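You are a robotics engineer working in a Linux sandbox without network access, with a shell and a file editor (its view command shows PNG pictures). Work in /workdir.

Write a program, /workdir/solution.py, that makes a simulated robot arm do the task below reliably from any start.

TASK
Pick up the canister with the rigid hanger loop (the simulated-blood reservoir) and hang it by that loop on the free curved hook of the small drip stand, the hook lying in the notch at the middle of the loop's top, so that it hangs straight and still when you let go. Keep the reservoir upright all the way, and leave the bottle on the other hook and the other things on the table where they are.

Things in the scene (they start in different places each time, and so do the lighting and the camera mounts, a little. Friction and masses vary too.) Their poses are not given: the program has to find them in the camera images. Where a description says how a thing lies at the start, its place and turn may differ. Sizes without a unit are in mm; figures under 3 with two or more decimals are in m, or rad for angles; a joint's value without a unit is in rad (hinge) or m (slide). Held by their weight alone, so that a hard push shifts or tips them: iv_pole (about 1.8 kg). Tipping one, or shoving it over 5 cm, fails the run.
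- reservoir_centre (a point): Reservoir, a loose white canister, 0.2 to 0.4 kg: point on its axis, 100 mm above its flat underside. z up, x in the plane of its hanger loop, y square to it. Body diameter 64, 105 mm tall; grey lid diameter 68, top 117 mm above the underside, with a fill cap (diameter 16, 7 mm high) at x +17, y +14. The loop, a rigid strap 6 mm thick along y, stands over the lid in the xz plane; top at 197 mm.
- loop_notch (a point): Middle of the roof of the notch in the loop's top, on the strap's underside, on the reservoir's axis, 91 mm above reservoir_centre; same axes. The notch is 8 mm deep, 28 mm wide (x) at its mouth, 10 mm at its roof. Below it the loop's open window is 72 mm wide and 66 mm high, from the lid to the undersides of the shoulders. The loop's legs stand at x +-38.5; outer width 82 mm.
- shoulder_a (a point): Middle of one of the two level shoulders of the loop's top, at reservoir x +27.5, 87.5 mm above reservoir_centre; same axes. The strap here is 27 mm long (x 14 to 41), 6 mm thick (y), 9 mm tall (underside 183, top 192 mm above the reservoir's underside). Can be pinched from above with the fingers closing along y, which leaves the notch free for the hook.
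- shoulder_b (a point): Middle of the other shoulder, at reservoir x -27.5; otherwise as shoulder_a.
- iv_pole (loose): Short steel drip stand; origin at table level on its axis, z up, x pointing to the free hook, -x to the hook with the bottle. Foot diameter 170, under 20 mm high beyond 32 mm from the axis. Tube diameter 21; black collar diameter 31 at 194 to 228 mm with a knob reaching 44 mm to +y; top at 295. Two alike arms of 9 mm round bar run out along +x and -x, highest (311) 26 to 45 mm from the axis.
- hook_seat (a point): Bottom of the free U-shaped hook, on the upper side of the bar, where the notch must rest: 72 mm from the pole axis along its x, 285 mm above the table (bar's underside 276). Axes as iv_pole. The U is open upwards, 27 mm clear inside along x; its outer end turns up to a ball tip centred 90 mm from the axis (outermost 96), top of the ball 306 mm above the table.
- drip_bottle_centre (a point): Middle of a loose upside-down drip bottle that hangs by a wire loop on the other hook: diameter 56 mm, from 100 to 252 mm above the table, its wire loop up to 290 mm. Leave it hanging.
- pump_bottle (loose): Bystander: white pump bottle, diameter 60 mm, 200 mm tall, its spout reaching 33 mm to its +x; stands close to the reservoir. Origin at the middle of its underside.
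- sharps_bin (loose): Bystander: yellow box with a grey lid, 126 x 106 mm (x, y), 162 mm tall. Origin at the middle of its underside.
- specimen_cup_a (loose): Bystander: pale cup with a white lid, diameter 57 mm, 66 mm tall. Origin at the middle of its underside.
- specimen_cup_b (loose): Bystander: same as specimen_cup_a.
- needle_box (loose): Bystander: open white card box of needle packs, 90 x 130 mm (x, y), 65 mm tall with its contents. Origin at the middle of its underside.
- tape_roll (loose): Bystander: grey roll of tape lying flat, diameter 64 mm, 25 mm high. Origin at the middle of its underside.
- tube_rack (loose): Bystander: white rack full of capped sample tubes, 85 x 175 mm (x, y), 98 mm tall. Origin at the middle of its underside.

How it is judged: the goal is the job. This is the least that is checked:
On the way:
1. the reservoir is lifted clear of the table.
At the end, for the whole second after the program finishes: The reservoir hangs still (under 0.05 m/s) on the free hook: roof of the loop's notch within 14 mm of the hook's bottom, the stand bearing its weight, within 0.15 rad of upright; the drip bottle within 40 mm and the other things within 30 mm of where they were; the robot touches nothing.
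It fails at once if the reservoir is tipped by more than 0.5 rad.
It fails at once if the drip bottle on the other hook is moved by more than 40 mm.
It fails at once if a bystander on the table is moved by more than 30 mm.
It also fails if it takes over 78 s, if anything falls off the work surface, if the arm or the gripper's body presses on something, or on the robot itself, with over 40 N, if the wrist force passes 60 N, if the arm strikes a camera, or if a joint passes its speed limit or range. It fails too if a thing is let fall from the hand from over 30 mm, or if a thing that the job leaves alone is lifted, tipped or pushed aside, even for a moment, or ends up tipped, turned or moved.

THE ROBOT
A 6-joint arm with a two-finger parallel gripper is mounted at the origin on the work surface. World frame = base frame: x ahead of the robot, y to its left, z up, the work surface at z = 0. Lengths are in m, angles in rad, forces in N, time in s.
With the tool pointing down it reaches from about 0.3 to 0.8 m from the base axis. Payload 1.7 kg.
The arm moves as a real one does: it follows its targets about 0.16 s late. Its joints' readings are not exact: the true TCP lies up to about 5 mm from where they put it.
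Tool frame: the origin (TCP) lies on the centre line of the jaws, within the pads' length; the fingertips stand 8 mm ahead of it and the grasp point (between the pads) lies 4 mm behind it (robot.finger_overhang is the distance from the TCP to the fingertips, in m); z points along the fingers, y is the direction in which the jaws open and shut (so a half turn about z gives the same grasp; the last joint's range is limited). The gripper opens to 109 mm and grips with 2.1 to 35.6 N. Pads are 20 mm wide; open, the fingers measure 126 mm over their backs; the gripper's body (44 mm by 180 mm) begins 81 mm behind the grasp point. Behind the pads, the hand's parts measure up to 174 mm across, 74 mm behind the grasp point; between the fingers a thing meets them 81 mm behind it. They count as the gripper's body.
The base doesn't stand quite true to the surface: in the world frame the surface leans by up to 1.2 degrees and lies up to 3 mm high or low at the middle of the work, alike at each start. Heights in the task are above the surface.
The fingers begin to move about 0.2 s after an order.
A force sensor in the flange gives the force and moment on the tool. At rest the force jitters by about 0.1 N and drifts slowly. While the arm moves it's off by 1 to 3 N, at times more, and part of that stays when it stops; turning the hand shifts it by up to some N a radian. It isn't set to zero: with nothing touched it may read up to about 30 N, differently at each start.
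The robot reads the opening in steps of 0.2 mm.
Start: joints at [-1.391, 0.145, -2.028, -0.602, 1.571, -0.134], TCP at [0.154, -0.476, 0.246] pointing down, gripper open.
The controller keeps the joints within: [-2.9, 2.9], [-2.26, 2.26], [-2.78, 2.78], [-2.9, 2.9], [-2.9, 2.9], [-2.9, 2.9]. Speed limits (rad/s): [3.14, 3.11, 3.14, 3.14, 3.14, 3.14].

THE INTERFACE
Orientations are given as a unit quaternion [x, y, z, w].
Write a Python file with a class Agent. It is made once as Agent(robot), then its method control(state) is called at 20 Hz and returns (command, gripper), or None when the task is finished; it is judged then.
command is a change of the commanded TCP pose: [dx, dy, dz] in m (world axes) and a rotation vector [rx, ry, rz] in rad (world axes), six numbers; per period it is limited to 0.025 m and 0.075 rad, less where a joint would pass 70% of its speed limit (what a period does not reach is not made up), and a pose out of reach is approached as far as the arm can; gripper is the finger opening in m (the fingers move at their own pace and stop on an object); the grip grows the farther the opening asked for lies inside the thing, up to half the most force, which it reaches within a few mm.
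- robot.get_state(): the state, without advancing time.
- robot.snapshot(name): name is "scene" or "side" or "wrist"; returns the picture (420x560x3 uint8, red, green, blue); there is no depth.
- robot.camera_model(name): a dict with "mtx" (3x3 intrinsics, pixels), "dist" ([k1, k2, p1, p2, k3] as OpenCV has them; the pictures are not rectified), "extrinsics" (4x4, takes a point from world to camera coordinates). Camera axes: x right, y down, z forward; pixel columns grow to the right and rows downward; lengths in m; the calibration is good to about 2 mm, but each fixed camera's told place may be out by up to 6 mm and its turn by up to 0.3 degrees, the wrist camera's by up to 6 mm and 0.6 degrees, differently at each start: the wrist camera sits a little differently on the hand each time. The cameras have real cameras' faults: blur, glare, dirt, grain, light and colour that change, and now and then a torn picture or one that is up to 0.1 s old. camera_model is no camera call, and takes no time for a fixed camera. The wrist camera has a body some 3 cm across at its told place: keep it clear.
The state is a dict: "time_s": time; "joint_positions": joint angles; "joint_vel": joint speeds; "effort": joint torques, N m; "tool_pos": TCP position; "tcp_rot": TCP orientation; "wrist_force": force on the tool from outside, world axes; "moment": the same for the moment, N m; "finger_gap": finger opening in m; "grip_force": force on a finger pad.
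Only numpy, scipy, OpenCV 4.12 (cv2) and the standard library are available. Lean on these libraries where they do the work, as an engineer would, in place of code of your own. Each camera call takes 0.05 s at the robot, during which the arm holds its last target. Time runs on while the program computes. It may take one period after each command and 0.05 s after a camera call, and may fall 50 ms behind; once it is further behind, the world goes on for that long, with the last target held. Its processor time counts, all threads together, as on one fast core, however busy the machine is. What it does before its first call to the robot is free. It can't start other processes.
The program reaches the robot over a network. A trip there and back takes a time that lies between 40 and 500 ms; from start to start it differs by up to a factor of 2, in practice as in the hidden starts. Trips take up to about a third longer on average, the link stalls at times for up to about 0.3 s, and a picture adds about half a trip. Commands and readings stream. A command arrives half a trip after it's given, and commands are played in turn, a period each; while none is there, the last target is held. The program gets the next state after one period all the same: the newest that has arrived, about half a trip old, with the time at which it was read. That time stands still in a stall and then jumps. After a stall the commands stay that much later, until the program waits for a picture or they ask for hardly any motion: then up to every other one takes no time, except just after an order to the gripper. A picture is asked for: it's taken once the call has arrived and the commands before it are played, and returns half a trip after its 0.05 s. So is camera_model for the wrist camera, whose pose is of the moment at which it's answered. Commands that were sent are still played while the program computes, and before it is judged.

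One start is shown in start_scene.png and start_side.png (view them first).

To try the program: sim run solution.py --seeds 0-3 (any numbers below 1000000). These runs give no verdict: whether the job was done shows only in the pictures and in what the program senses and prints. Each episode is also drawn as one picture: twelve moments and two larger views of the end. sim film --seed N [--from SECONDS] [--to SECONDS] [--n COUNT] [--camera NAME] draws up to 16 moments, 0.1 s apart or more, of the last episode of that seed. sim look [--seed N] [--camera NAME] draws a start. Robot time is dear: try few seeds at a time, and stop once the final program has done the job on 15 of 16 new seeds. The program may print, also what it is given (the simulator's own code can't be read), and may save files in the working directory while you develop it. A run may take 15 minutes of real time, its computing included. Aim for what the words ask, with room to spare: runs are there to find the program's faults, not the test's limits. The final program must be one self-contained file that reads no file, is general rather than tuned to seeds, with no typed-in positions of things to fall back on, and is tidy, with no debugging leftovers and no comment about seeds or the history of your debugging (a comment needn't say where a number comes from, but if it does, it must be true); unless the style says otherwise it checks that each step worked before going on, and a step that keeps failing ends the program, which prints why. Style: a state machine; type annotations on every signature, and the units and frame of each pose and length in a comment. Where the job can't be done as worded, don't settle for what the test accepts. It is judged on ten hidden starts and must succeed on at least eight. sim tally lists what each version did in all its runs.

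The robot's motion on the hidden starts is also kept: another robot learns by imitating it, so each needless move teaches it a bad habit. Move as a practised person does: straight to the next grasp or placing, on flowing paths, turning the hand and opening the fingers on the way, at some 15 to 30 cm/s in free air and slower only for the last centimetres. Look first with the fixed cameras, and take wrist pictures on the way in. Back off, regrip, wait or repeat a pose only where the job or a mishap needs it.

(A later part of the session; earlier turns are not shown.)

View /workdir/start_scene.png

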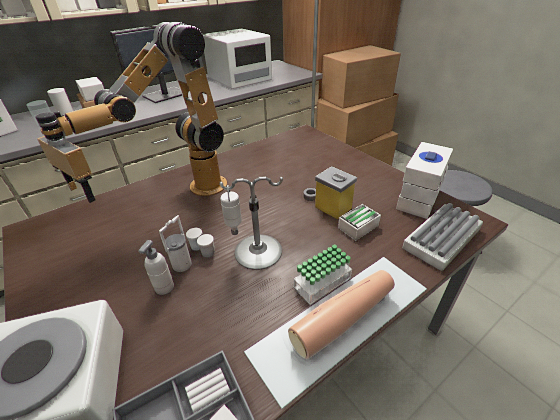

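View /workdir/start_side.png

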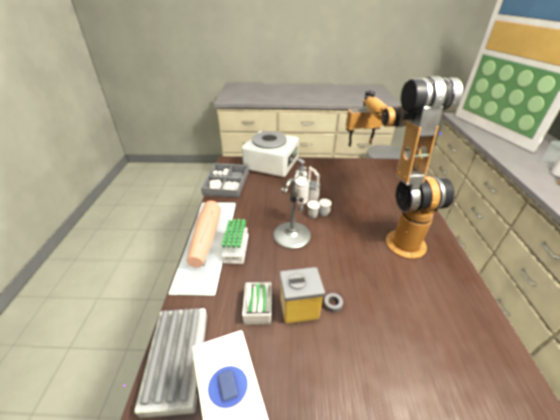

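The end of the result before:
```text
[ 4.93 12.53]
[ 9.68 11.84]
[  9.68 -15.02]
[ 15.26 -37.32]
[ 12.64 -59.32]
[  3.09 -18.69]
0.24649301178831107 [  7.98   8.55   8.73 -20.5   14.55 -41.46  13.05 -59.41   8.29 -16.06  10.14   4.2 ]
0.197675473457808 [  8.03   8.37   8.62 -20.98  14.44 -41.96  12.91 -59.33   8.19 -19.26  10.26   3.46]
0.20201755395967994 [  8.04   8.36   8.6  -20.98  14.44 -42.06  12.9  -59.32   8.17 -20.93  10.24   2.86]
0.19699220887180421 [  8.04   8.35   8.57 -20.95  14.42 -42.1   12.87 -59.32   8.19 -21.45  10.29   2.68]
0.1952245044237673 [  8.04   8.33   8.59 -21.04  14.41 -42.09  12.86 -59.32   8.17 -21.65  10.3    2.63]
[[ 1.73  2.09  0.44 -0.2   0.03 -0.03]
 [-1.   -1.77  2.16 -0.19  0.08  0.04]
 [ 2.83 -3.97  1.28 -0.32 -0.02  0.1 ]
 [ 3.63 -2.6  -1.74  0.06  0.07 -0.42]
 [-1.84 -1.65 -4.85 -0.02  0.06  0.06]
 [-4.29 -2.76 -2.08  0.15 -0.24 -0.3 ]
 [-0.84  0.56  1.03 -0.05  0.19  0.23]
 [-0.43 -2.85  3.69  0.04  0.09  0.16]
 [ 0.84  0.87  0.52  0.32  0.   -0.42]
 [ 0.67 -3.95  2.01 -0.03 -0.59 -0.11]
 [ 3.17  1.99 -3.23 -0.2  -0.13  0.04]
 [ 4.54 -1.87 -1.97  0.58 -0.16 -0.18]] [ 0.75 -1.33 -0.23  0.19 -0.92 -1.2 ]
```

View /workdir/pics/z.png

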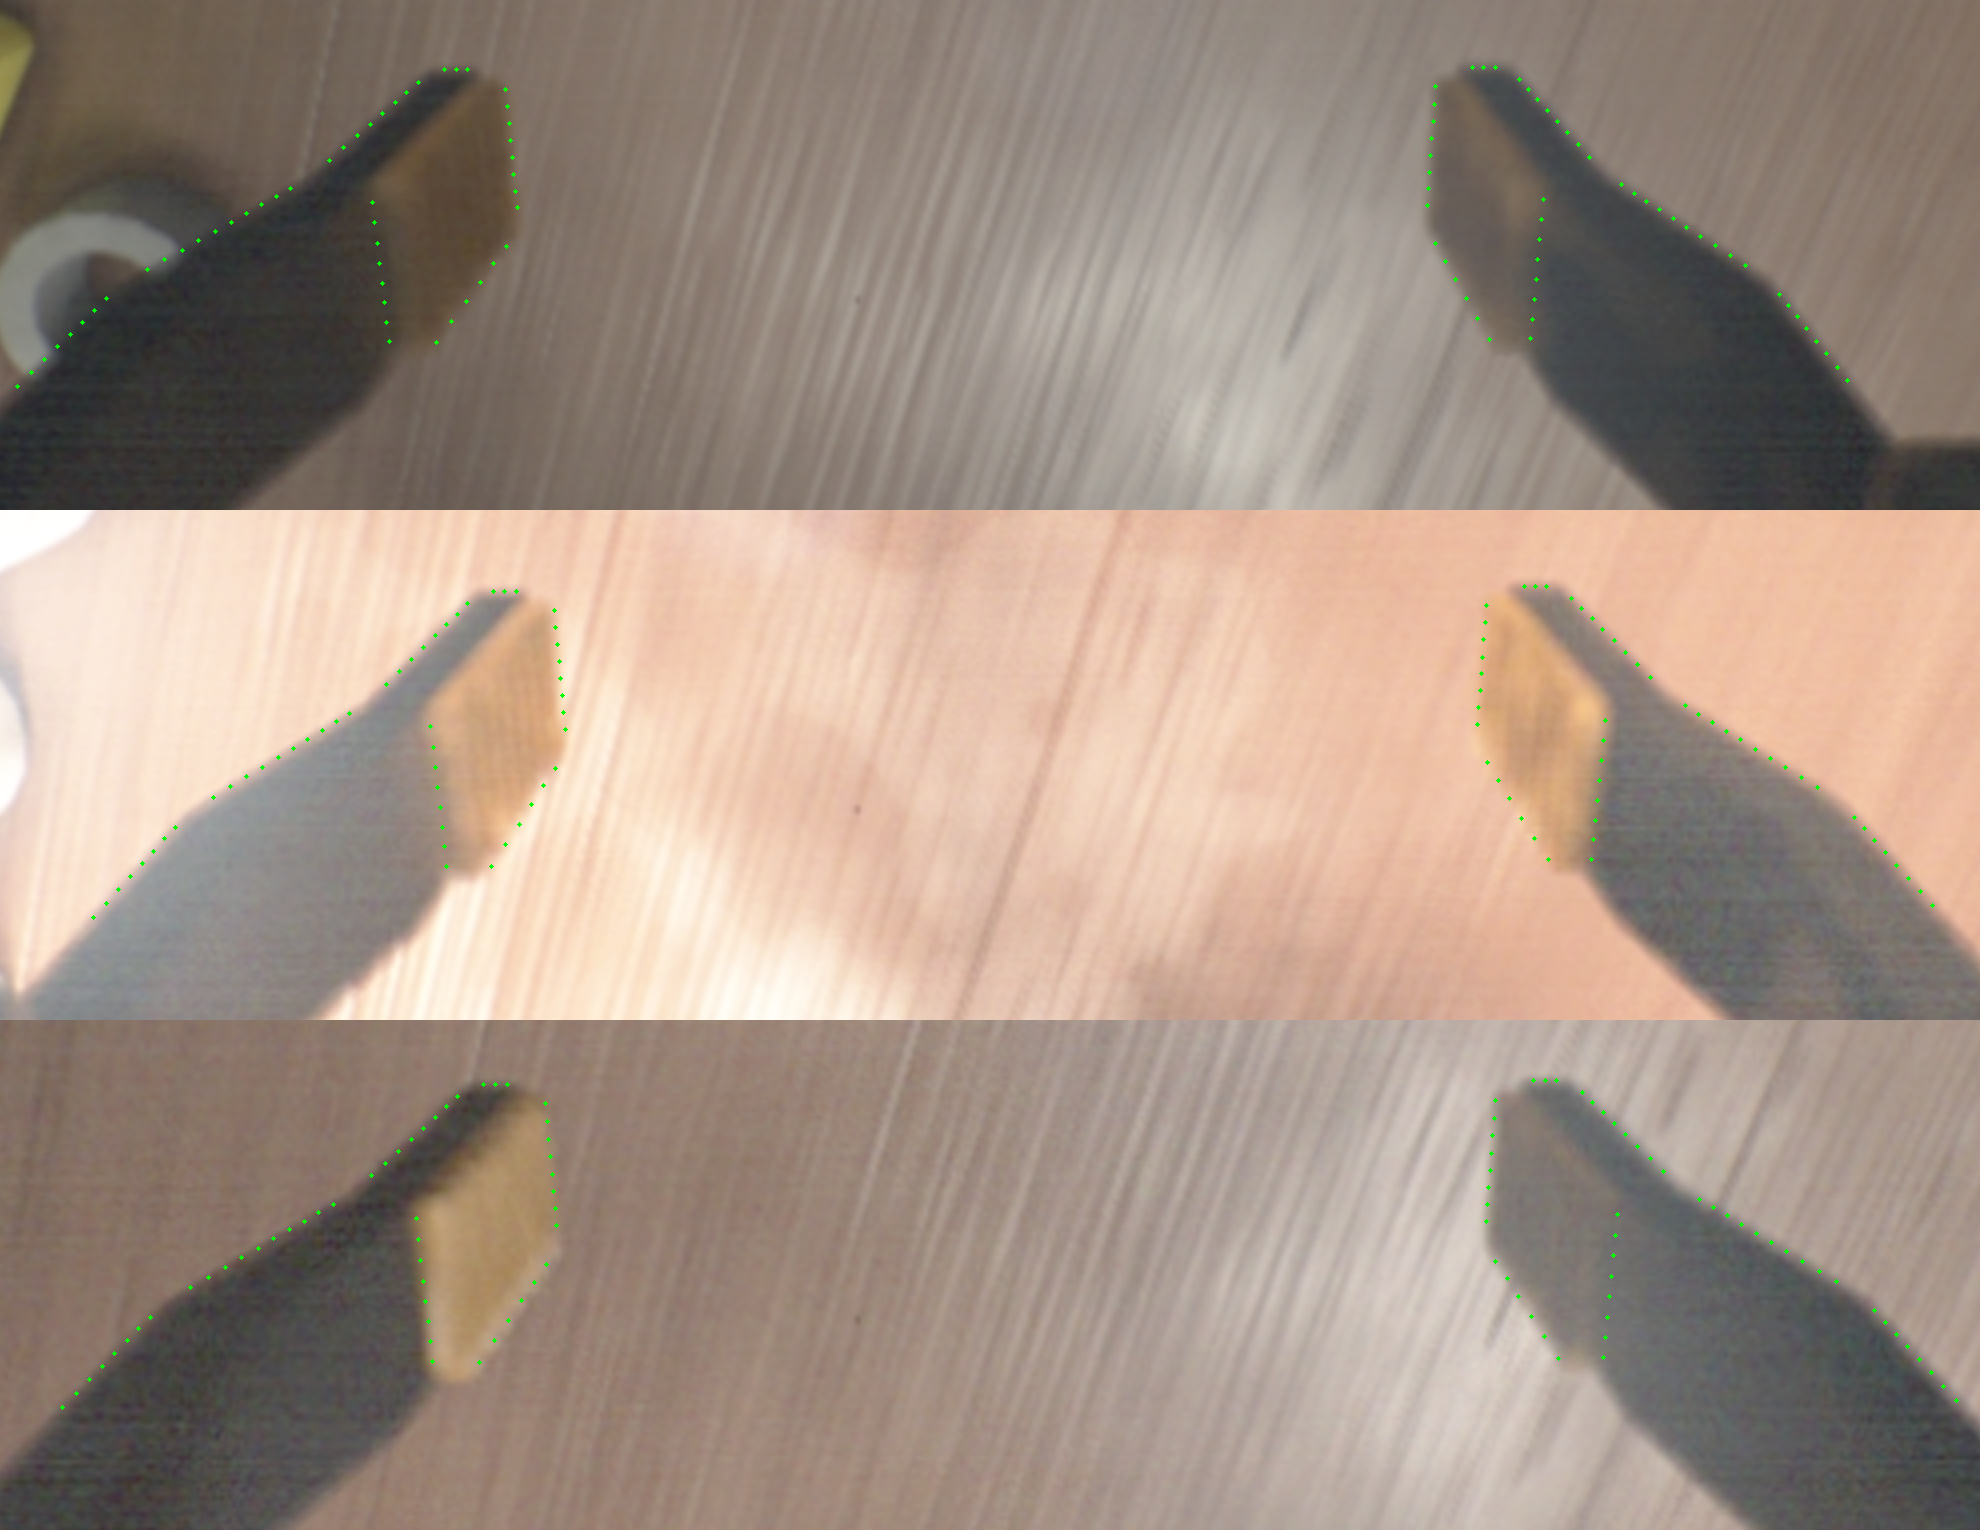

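```bash
cd /workdir; mkdir -p probe; cat vis.py - > probe.py <<'E'
import pickle,os
def wrap(a): return (a+np.pi)%(2*np.pi)-np.pi
def down(yaw): return Rotation.from_euler('ZX',[yaw,np.pi])
class Agent:
    def __init__(s,robot): s.r=robot; s.g=None; s.log=[]; s.pics=[]; s.gap=.109
    def control(s,st):
        s.st=st; s.log.append(st)
        if s.g is None: s.g=s.run()
        return next(s.g,None)
    def go(s,p,yaw,v=.22):
        d=np.array(p)-s.p; dy=yaw-s.yaw
        n=int(max(np.linalg.norm(d)/v*1.5,abs(dy)/1.0*1.5,.5)*20); u=np.linspace(0,1,n+1); u=np.diff(3*u**2-2*u**3)
        for k in u: yield np.r_[d*k,0,0,dy*k],s.gap
        s.p=np.array(p); s.yaw=yaw
        for _ in range(8): yield np.zeros(6),s.gap
    def pic(s,tag):
        im=s.r.snapshot('wrist'); st=s.r.get_state(); s.pics.append((tag,im,st)); print(tag,st['time_s'],(st['tool_pos']-s.p).round(4),st['joint_positions'].round(2))
    def run(s):
        d={}
        for n in['scene','side','wrist']: d[n]=s.r.snapshot(n); d[n+'_m']=s.r.camera_model(n)
        d['state']=s.st
        V=[View(d[n],d[n+'_m']) for n in('scene','side')]
        S=find_stand(V)[0];C=find_can(V,S[1])[0]; d['S']=S;d['C']=C
        s.p=s.st['tool_pos'].copy(); x=Rotation.from_quat(s.st['tcp_rot']).as_matrix()[:,0]; s.yaw=np.arctan2(x[1],x[0])
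        yaw=C[2]; ax=np.array([np.cos(yaw),np.sin(yaw)]); g=C[1]-.0275*ax; s.gap=.05
        yield from s.go([.35,-.35,.40],s.yaw)
        yield from s.go([*g,.40],yaw)
        yield from s.go([*g,.29],yaw); s.pic('c1')
        yield from s.go([*g,.245],yaw); s.pic('c2')
        yield from s.go([*g,.37],yaw); s.gap=.006
        yaw=min([S[2]+k*np.pi/2 for k in(-1,1)],key=abs); ax=np.array([np.cos(yaw),np.sin(yaw)]); h=np.array([np.cos(S[2]),np.sin(S[2])])
        yield from s.go([*(S[1]+.128*h-.0275*ax),.37],yaw)
        yield from s.go([*(S[1]+.128*h-.0275*ax),.325],yaw); s.pic('h1')
        yield from s.go([*(S[1]+.072*h-.0275*ax),.33],yaw); s.pic('h2')
        d['pics']=s.pics; d['log']=s.log
        pickle.dump(d,open(f'probe/p{os.getpid()}.pkl','wb')); print(os.getpid())
E
sim run probe.py --seeds 0-3; cat > v4.py <<'E'
import pickle,glob,numpy as np,cv2
D=[pickle.load(open(f,'rb')) for f in sorted(glob.glob('probe/p*.pkl'))]
cv2.imwrite('pics/z.png',np.vstack([np.hstack([p[1][...,::-1] for p in d['pics']]) for d in D]))
E
python3 v4.py
```

View /workdir/pics/z.png

```text
seed 0: ran (16.07 s, 0.26 s of it while the program computed)
  peaks (forces smoothed over 0.04 s; joint_speed as a share of its limit): {'wrist_N': 0.99, 'joint_speed': 0.3}
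  printed:
    c1 6.0417 [-0.     -0.0004  0.0014] [-0.64  0.   -2.01 -0.44  1.57  0.93]
    c2 7.1583 [ 0.0002 -0.0005  0.0012] [-0.64  0.07 -2.11 -0.62  1.57  0.93]
    h1 13.5833 [ 0.0002 -0.0005  0.0011] [-0.35  0.2  -1.66 -0.29  1.57 -1.19]
    h2 14.7083 [ 0.0003 -0.0007 -0.    ] [-0.31  0.06 -1.8  -0.29  1.57 -1.15]
    3011
seed 1: ran (17.95 s, 0.28 s of it while the program computed)
  peaks (forces smoothed over 0.04 s; joint_speed as a share of its limit): {'wrist_N': 1.07, 'joint_speed': 0.26}
  printed:
    c1 9.75 [ 0.0002 -0.0004  0.0014] [ 0.46  0.38 -1.54 -0.35  1.57 -0.76]
    c2 10.8417 [ 0.0002 -0.0004  0.001 ] [ 0.46  0.43 -1.63 -0.49  1.57 -0.76]
    h1 15.5 [ 0.0002 -0.0004  0.0012] [ 0.24  0.35 -1.46 -0.24  1.57  0.29]
    h2 16.6083 [ 0.0001 -0.0002  0.0006] [ 0.14  0.29 -1.52 -0.24  1.57  0.2 ]
    3010
seed 2: ran (17.88 s, 0.23 s of it while the program computed)
  peaks (forces smoothed over 0.04 s; joint_speed as a share of its limit): {'wrist_N': 0.85, 'joint_speed': 0.42}
  printed:
    c1 8.15 [ 0.0002 -0.0005  0.0014] [-0.71  0.1  -1.9  -0.43  1.57 -1.5 ]
    c2 9.2583 [ 0.0002 -0.0005  0.0012] [-0.71  0.17 -2.   -0.6   1.57 -1.5 ]
    h1 15.4167 [ 0.0002 -0.0004  0.0012] [ 0.26  0.21 -1.64 -0.28  1.57  1.46]
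    h2 16.5333 [ 0.0002 -0.0002 -0.0001] [ 0.24  0.06 -1.81 -0.29  1.57  1.45]
    3012
seed 3: ran (17.85 s, 0.23 s of it while the program computed)
  peaks (forces smoothed over 0.04 s; joint_speed as a share of its limit): {'wrist_N': 0.97, 'joint_speed': 0.26}
  printed:
    c1 9.7917 [ 0.0002 -0.0004  0.0014] [ 0.69  0.2  -1.78 -0.41  1.57  1.74]
    c2 10.875 [ 0.0002 -0.0004  0.0011] [ 0.69  0.26 -1.88 -0.57  1.57  1.74]
    h1 15.4333 [ 0.0002 -0.0004  0.0012] [ 0.19  0.05 -1.83 -0.31  1.57  0.71]
    h2 16.5167 [ 0.0003 -0.0002  0.0007] [ 0.09 -0.06 -1.93 -0.29  1.57  0.62]
    3015
seed 0 drawn, picture: /workdir/pics/film_16_0.png
seed 1 drawn, picture: /workdir/pics/film_16_1.png
seed 2 drawn, picture: /workdir/pics/film_16_2.png
seed 3 drawn, picture: /workdir/pics/film_16_3.png
4 run
```

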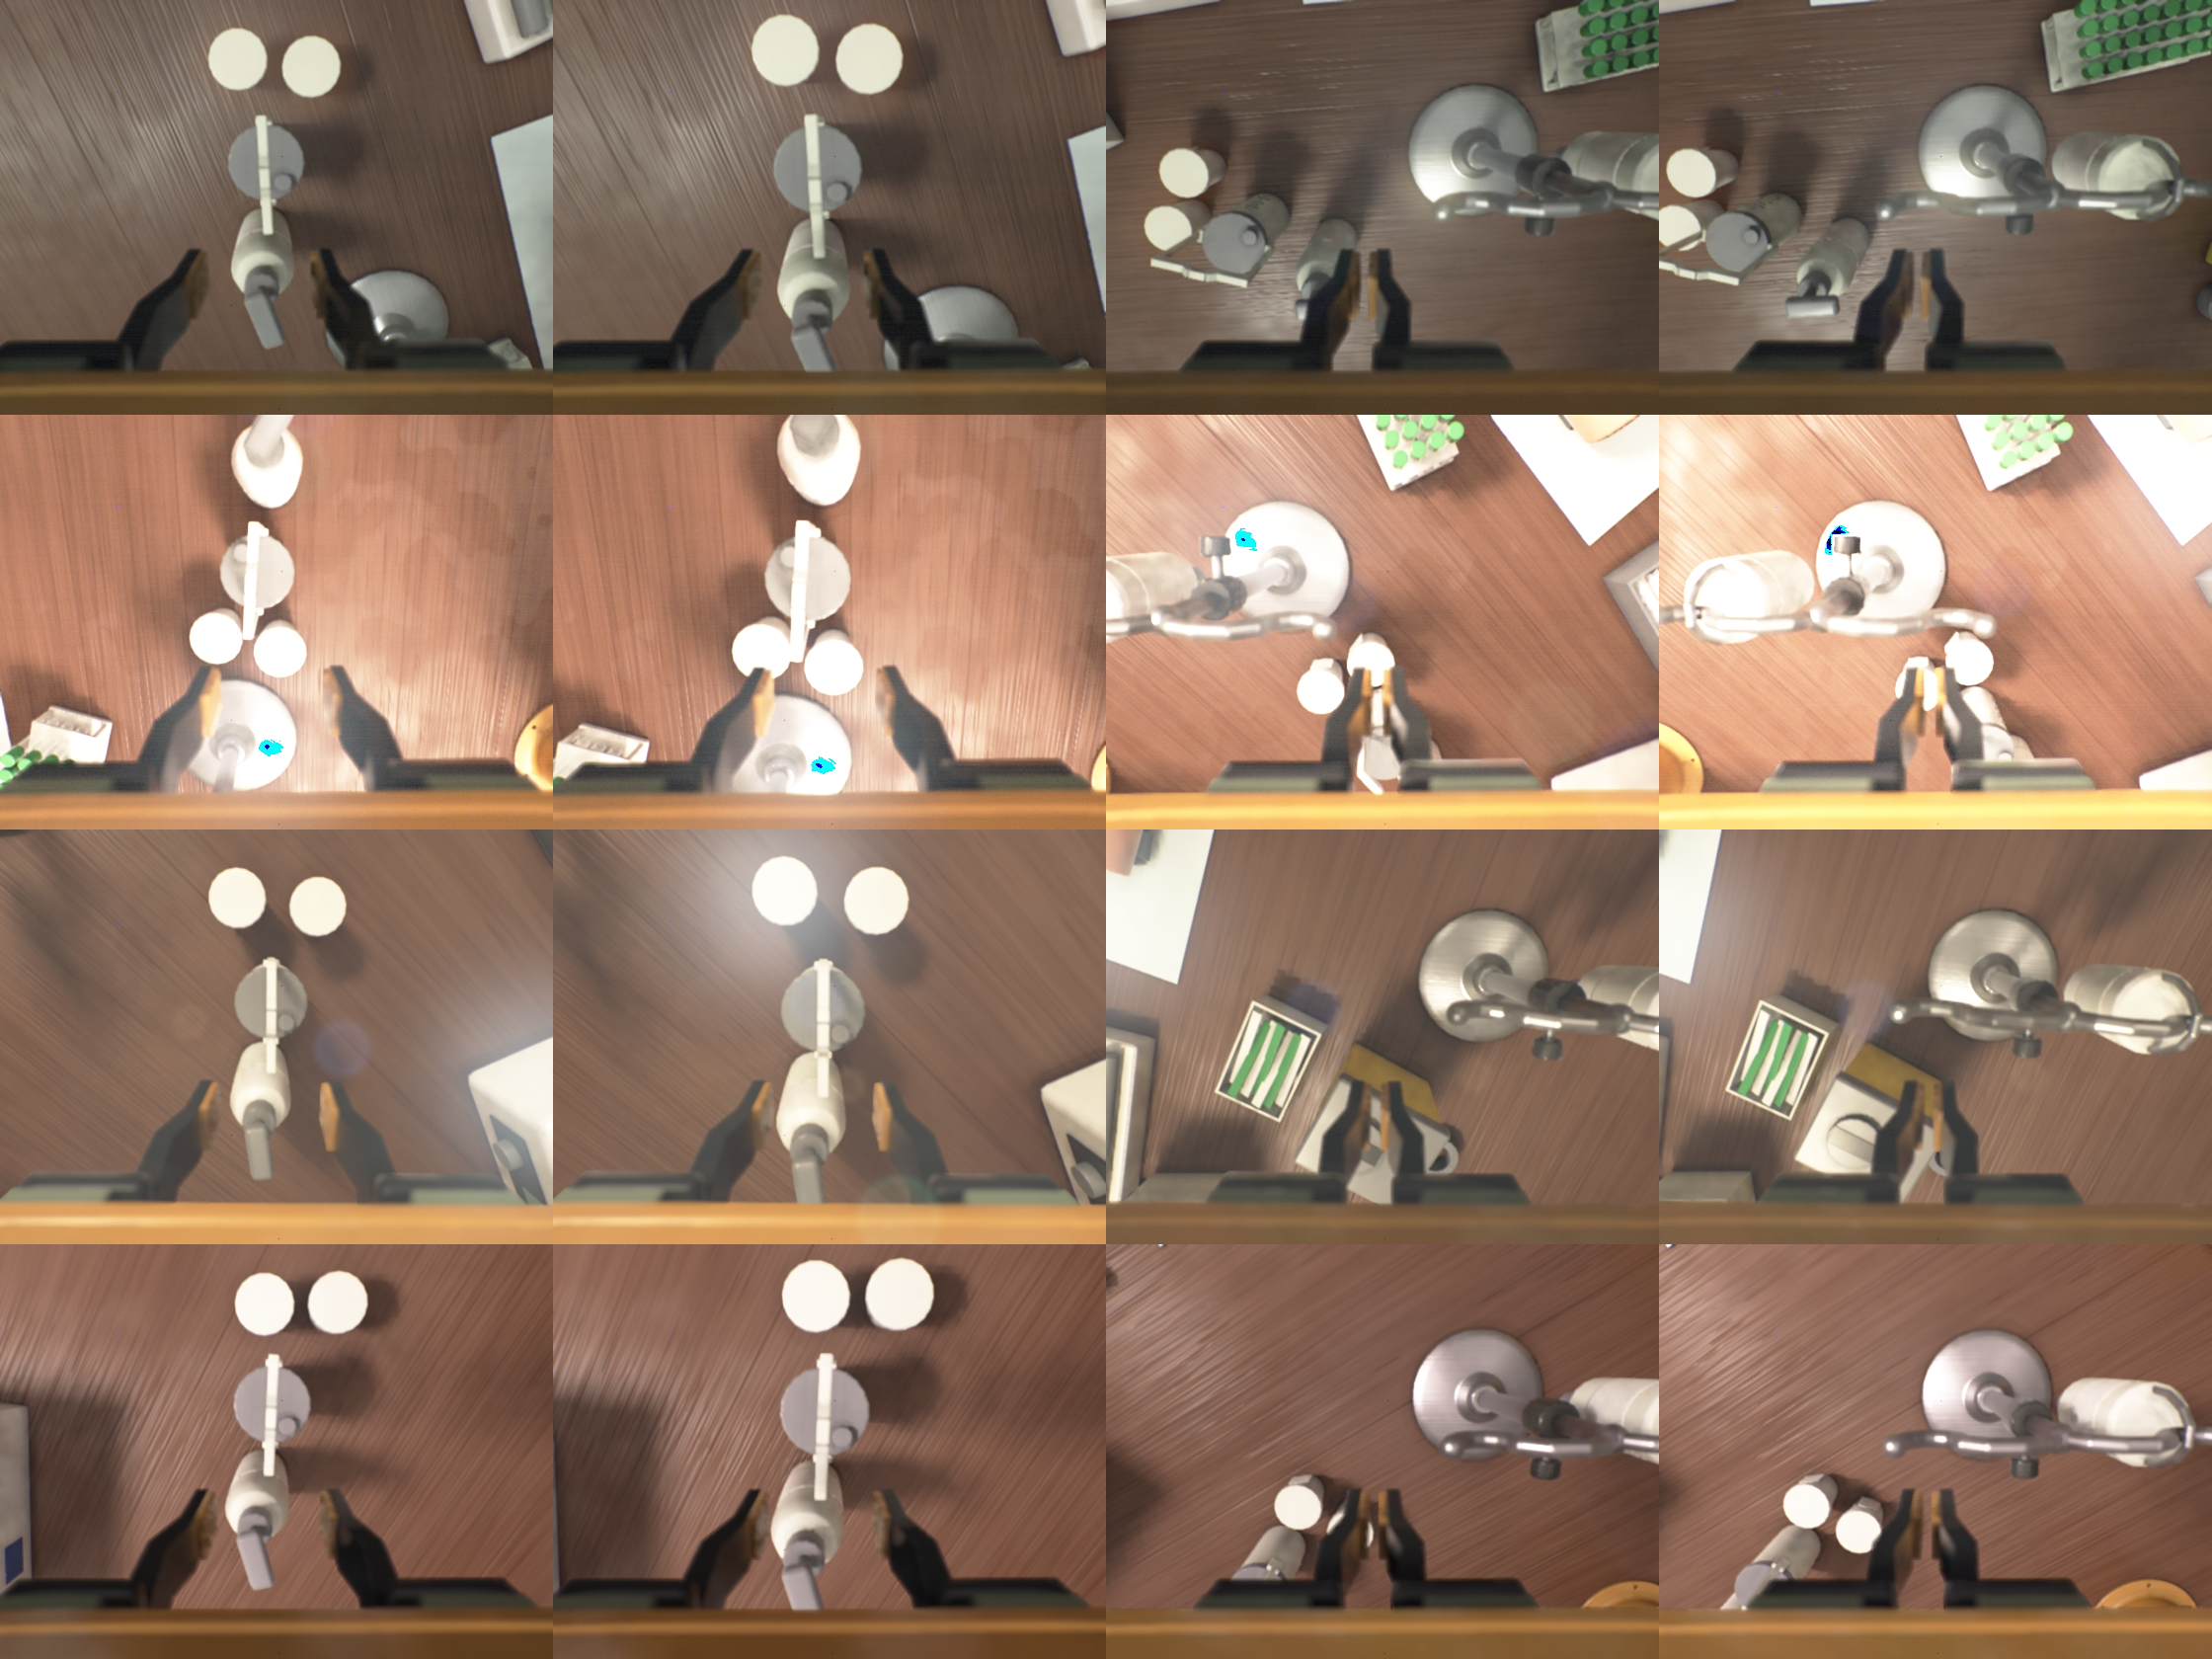

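```bash
cd /workdir; cat > v4.py <<'E'
import pickle,glob,numpy as np,cv2
D=[pickle.load(open(f,'rb')) for f in sorted(glob.glob('probe/p*.pkl'))]
z=lambda im,f:cv2.resize(im[...,::-1],None,fx=f,fy=f,interpolation=cv2.INTER_CUBIC)
a=np.hstack([z(d['pics'][1][1][95:275,215:335],4) for d in D])
b=np.vstack([z(D[i]['pics'][3][1][100:250,190:560],5) for i in(3,)]+[z(D[0]['pics'][3][1][120:250,190:560],5)])
cv2.imwrite('pics/z.png',np.vstack([a[:,:1850],b]))
E
python3 v4.py
```

View /workdir/pics/z.png

View /workdir/pics/film_16_1.png

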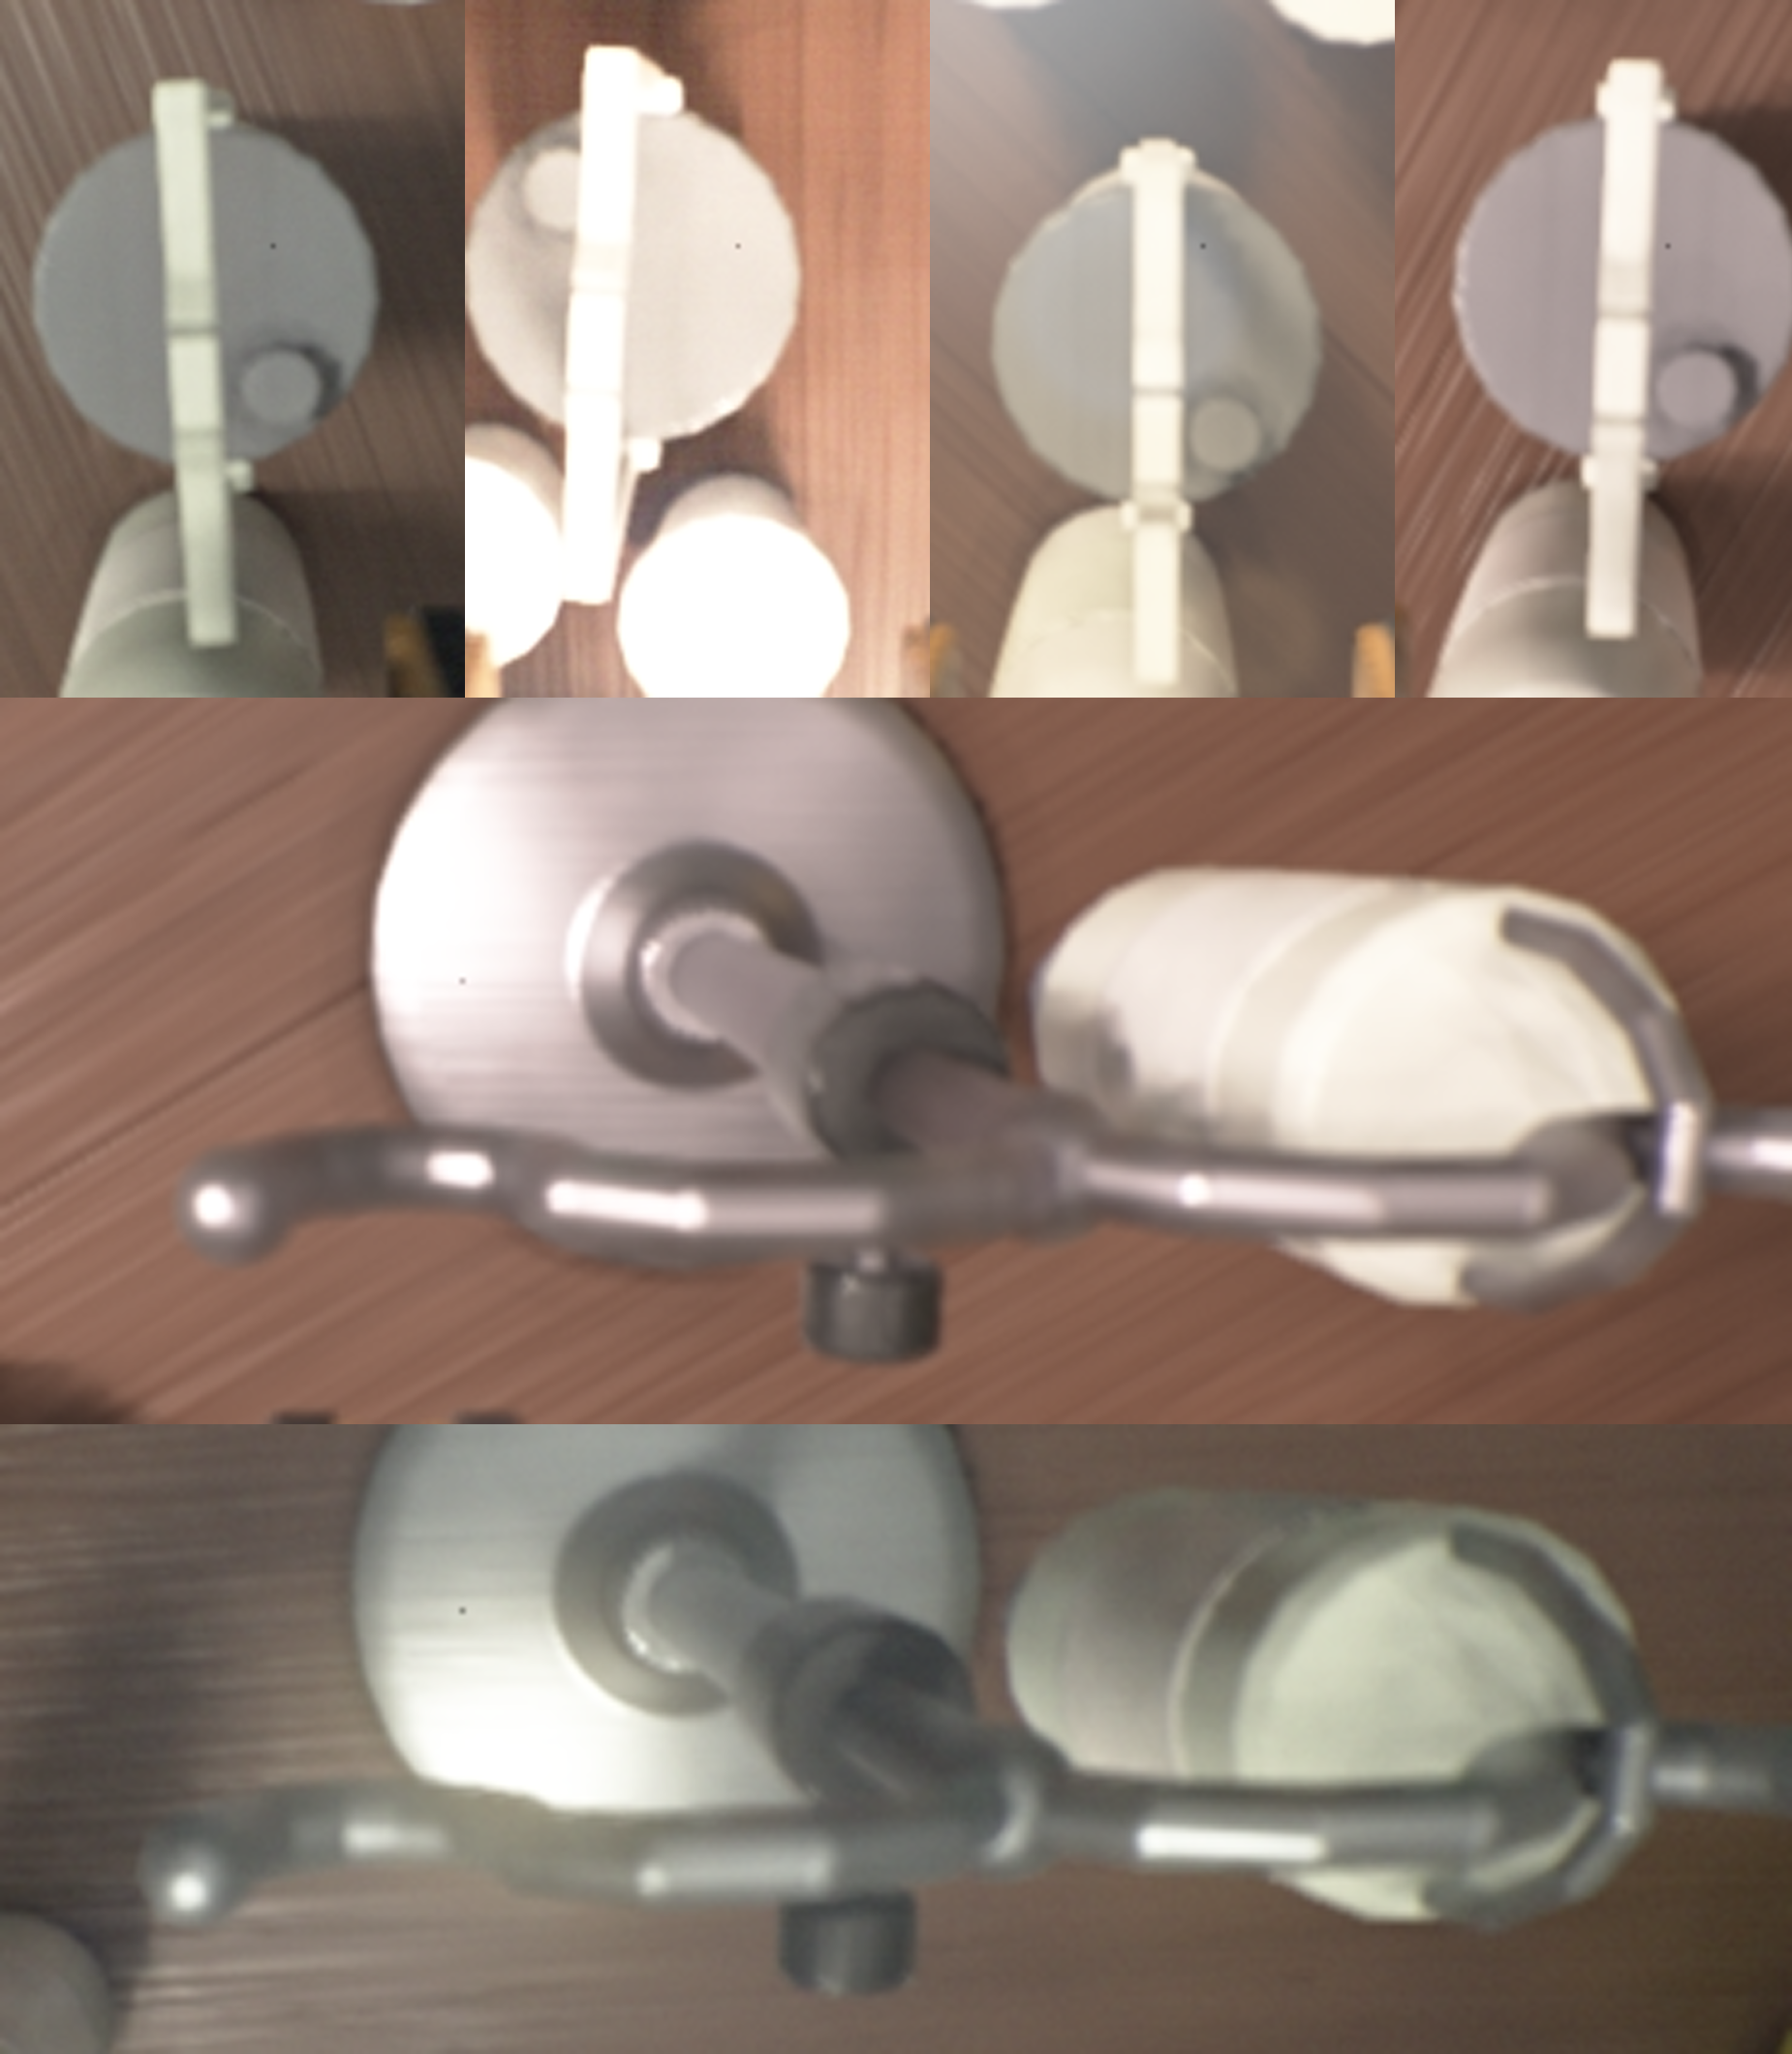

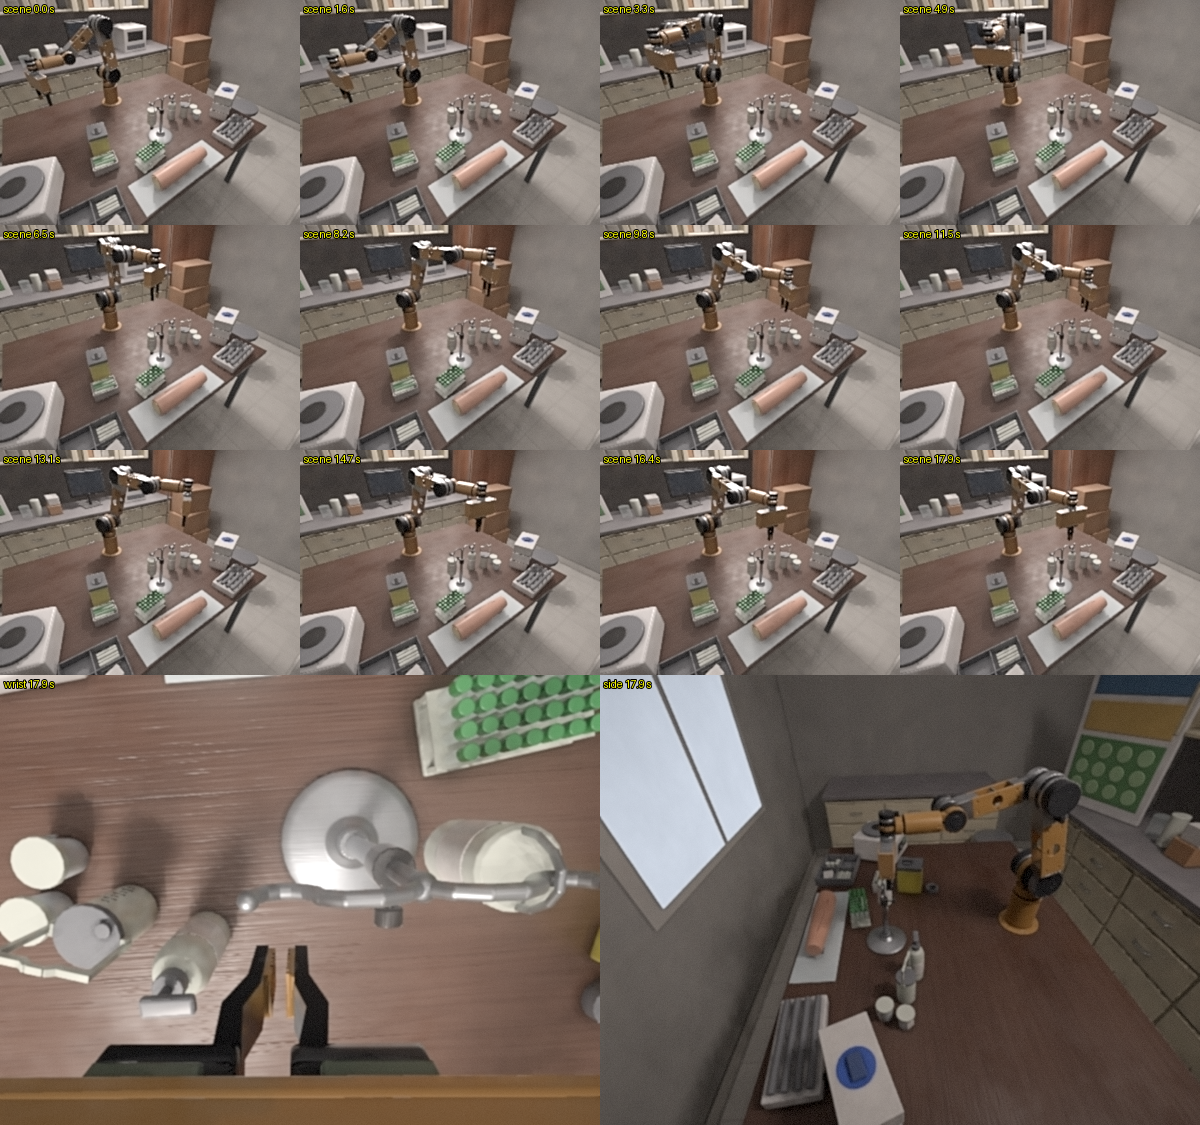

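```bash
cd /workdir; cat > plot.py <<'E'
import numpy as np,cv2
def plot(t,series,w=900,h=170):
    out=[]
    for name,y in series:
        y=np.asarray(y,float).reshape(len(t),-1); im=np.full((h,w,3),255,np.uint8); lo,hi=y.min(),y.max()+1e-9
        X=lambda t_:(t_-t[0])/(t[-1]-t[0])*(w-1)
        for s in range(int(t[0])+1,int(t[-1])+1): cv2.line(im,(int(X(s)),0),(int(X(s)),h),(225,225,225)); cv2.putText(im,str(s),(int(X(s)),h-3),0,.35,(0,0,0))
        for k in range(y.shape[1]): cv2.polylines(im,[np.c_[X(t),(h-12)-(y[:,k]-lo)/(hi-lo)*(h-26)].astype(np.int32)],False,[(0,0,255),(0,150,0),(255,0,0)][k%3],1,cv2.LINE_AA)
        cv2.putText(im,f'{name} [{lo:.4g},{hi:.4g}]',(3,12),0,.45,(0,0,0)); im[-1]=0; out.append(im)
    return np.vstack(out)
E
cat > v5.py <<'E'
import pickle,glob;from plot import *
o=[]
for f in sorted(glob.glob('probe/p*.pkl'))[:2]:
    L=pickle.load(open(f,'rb'))['log']; g=lambda k:np.array([s[k] for s in L]); t=g('time_s')
    o.append(plot(t,[('pos',g('tool_pos')),('F',g('wrist_force')-g('wrist_force')[0]),('Fz',g('wrist_force')[:,2]),('M',g('moment')),('gap',g('finger_gap')),('qd',g('joint_vel')[:,:3])]))
cv2.imwrite('pics/z.png',np.hstack(o))
E
python3 v5.py
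```

View /workdir/pics/z.png

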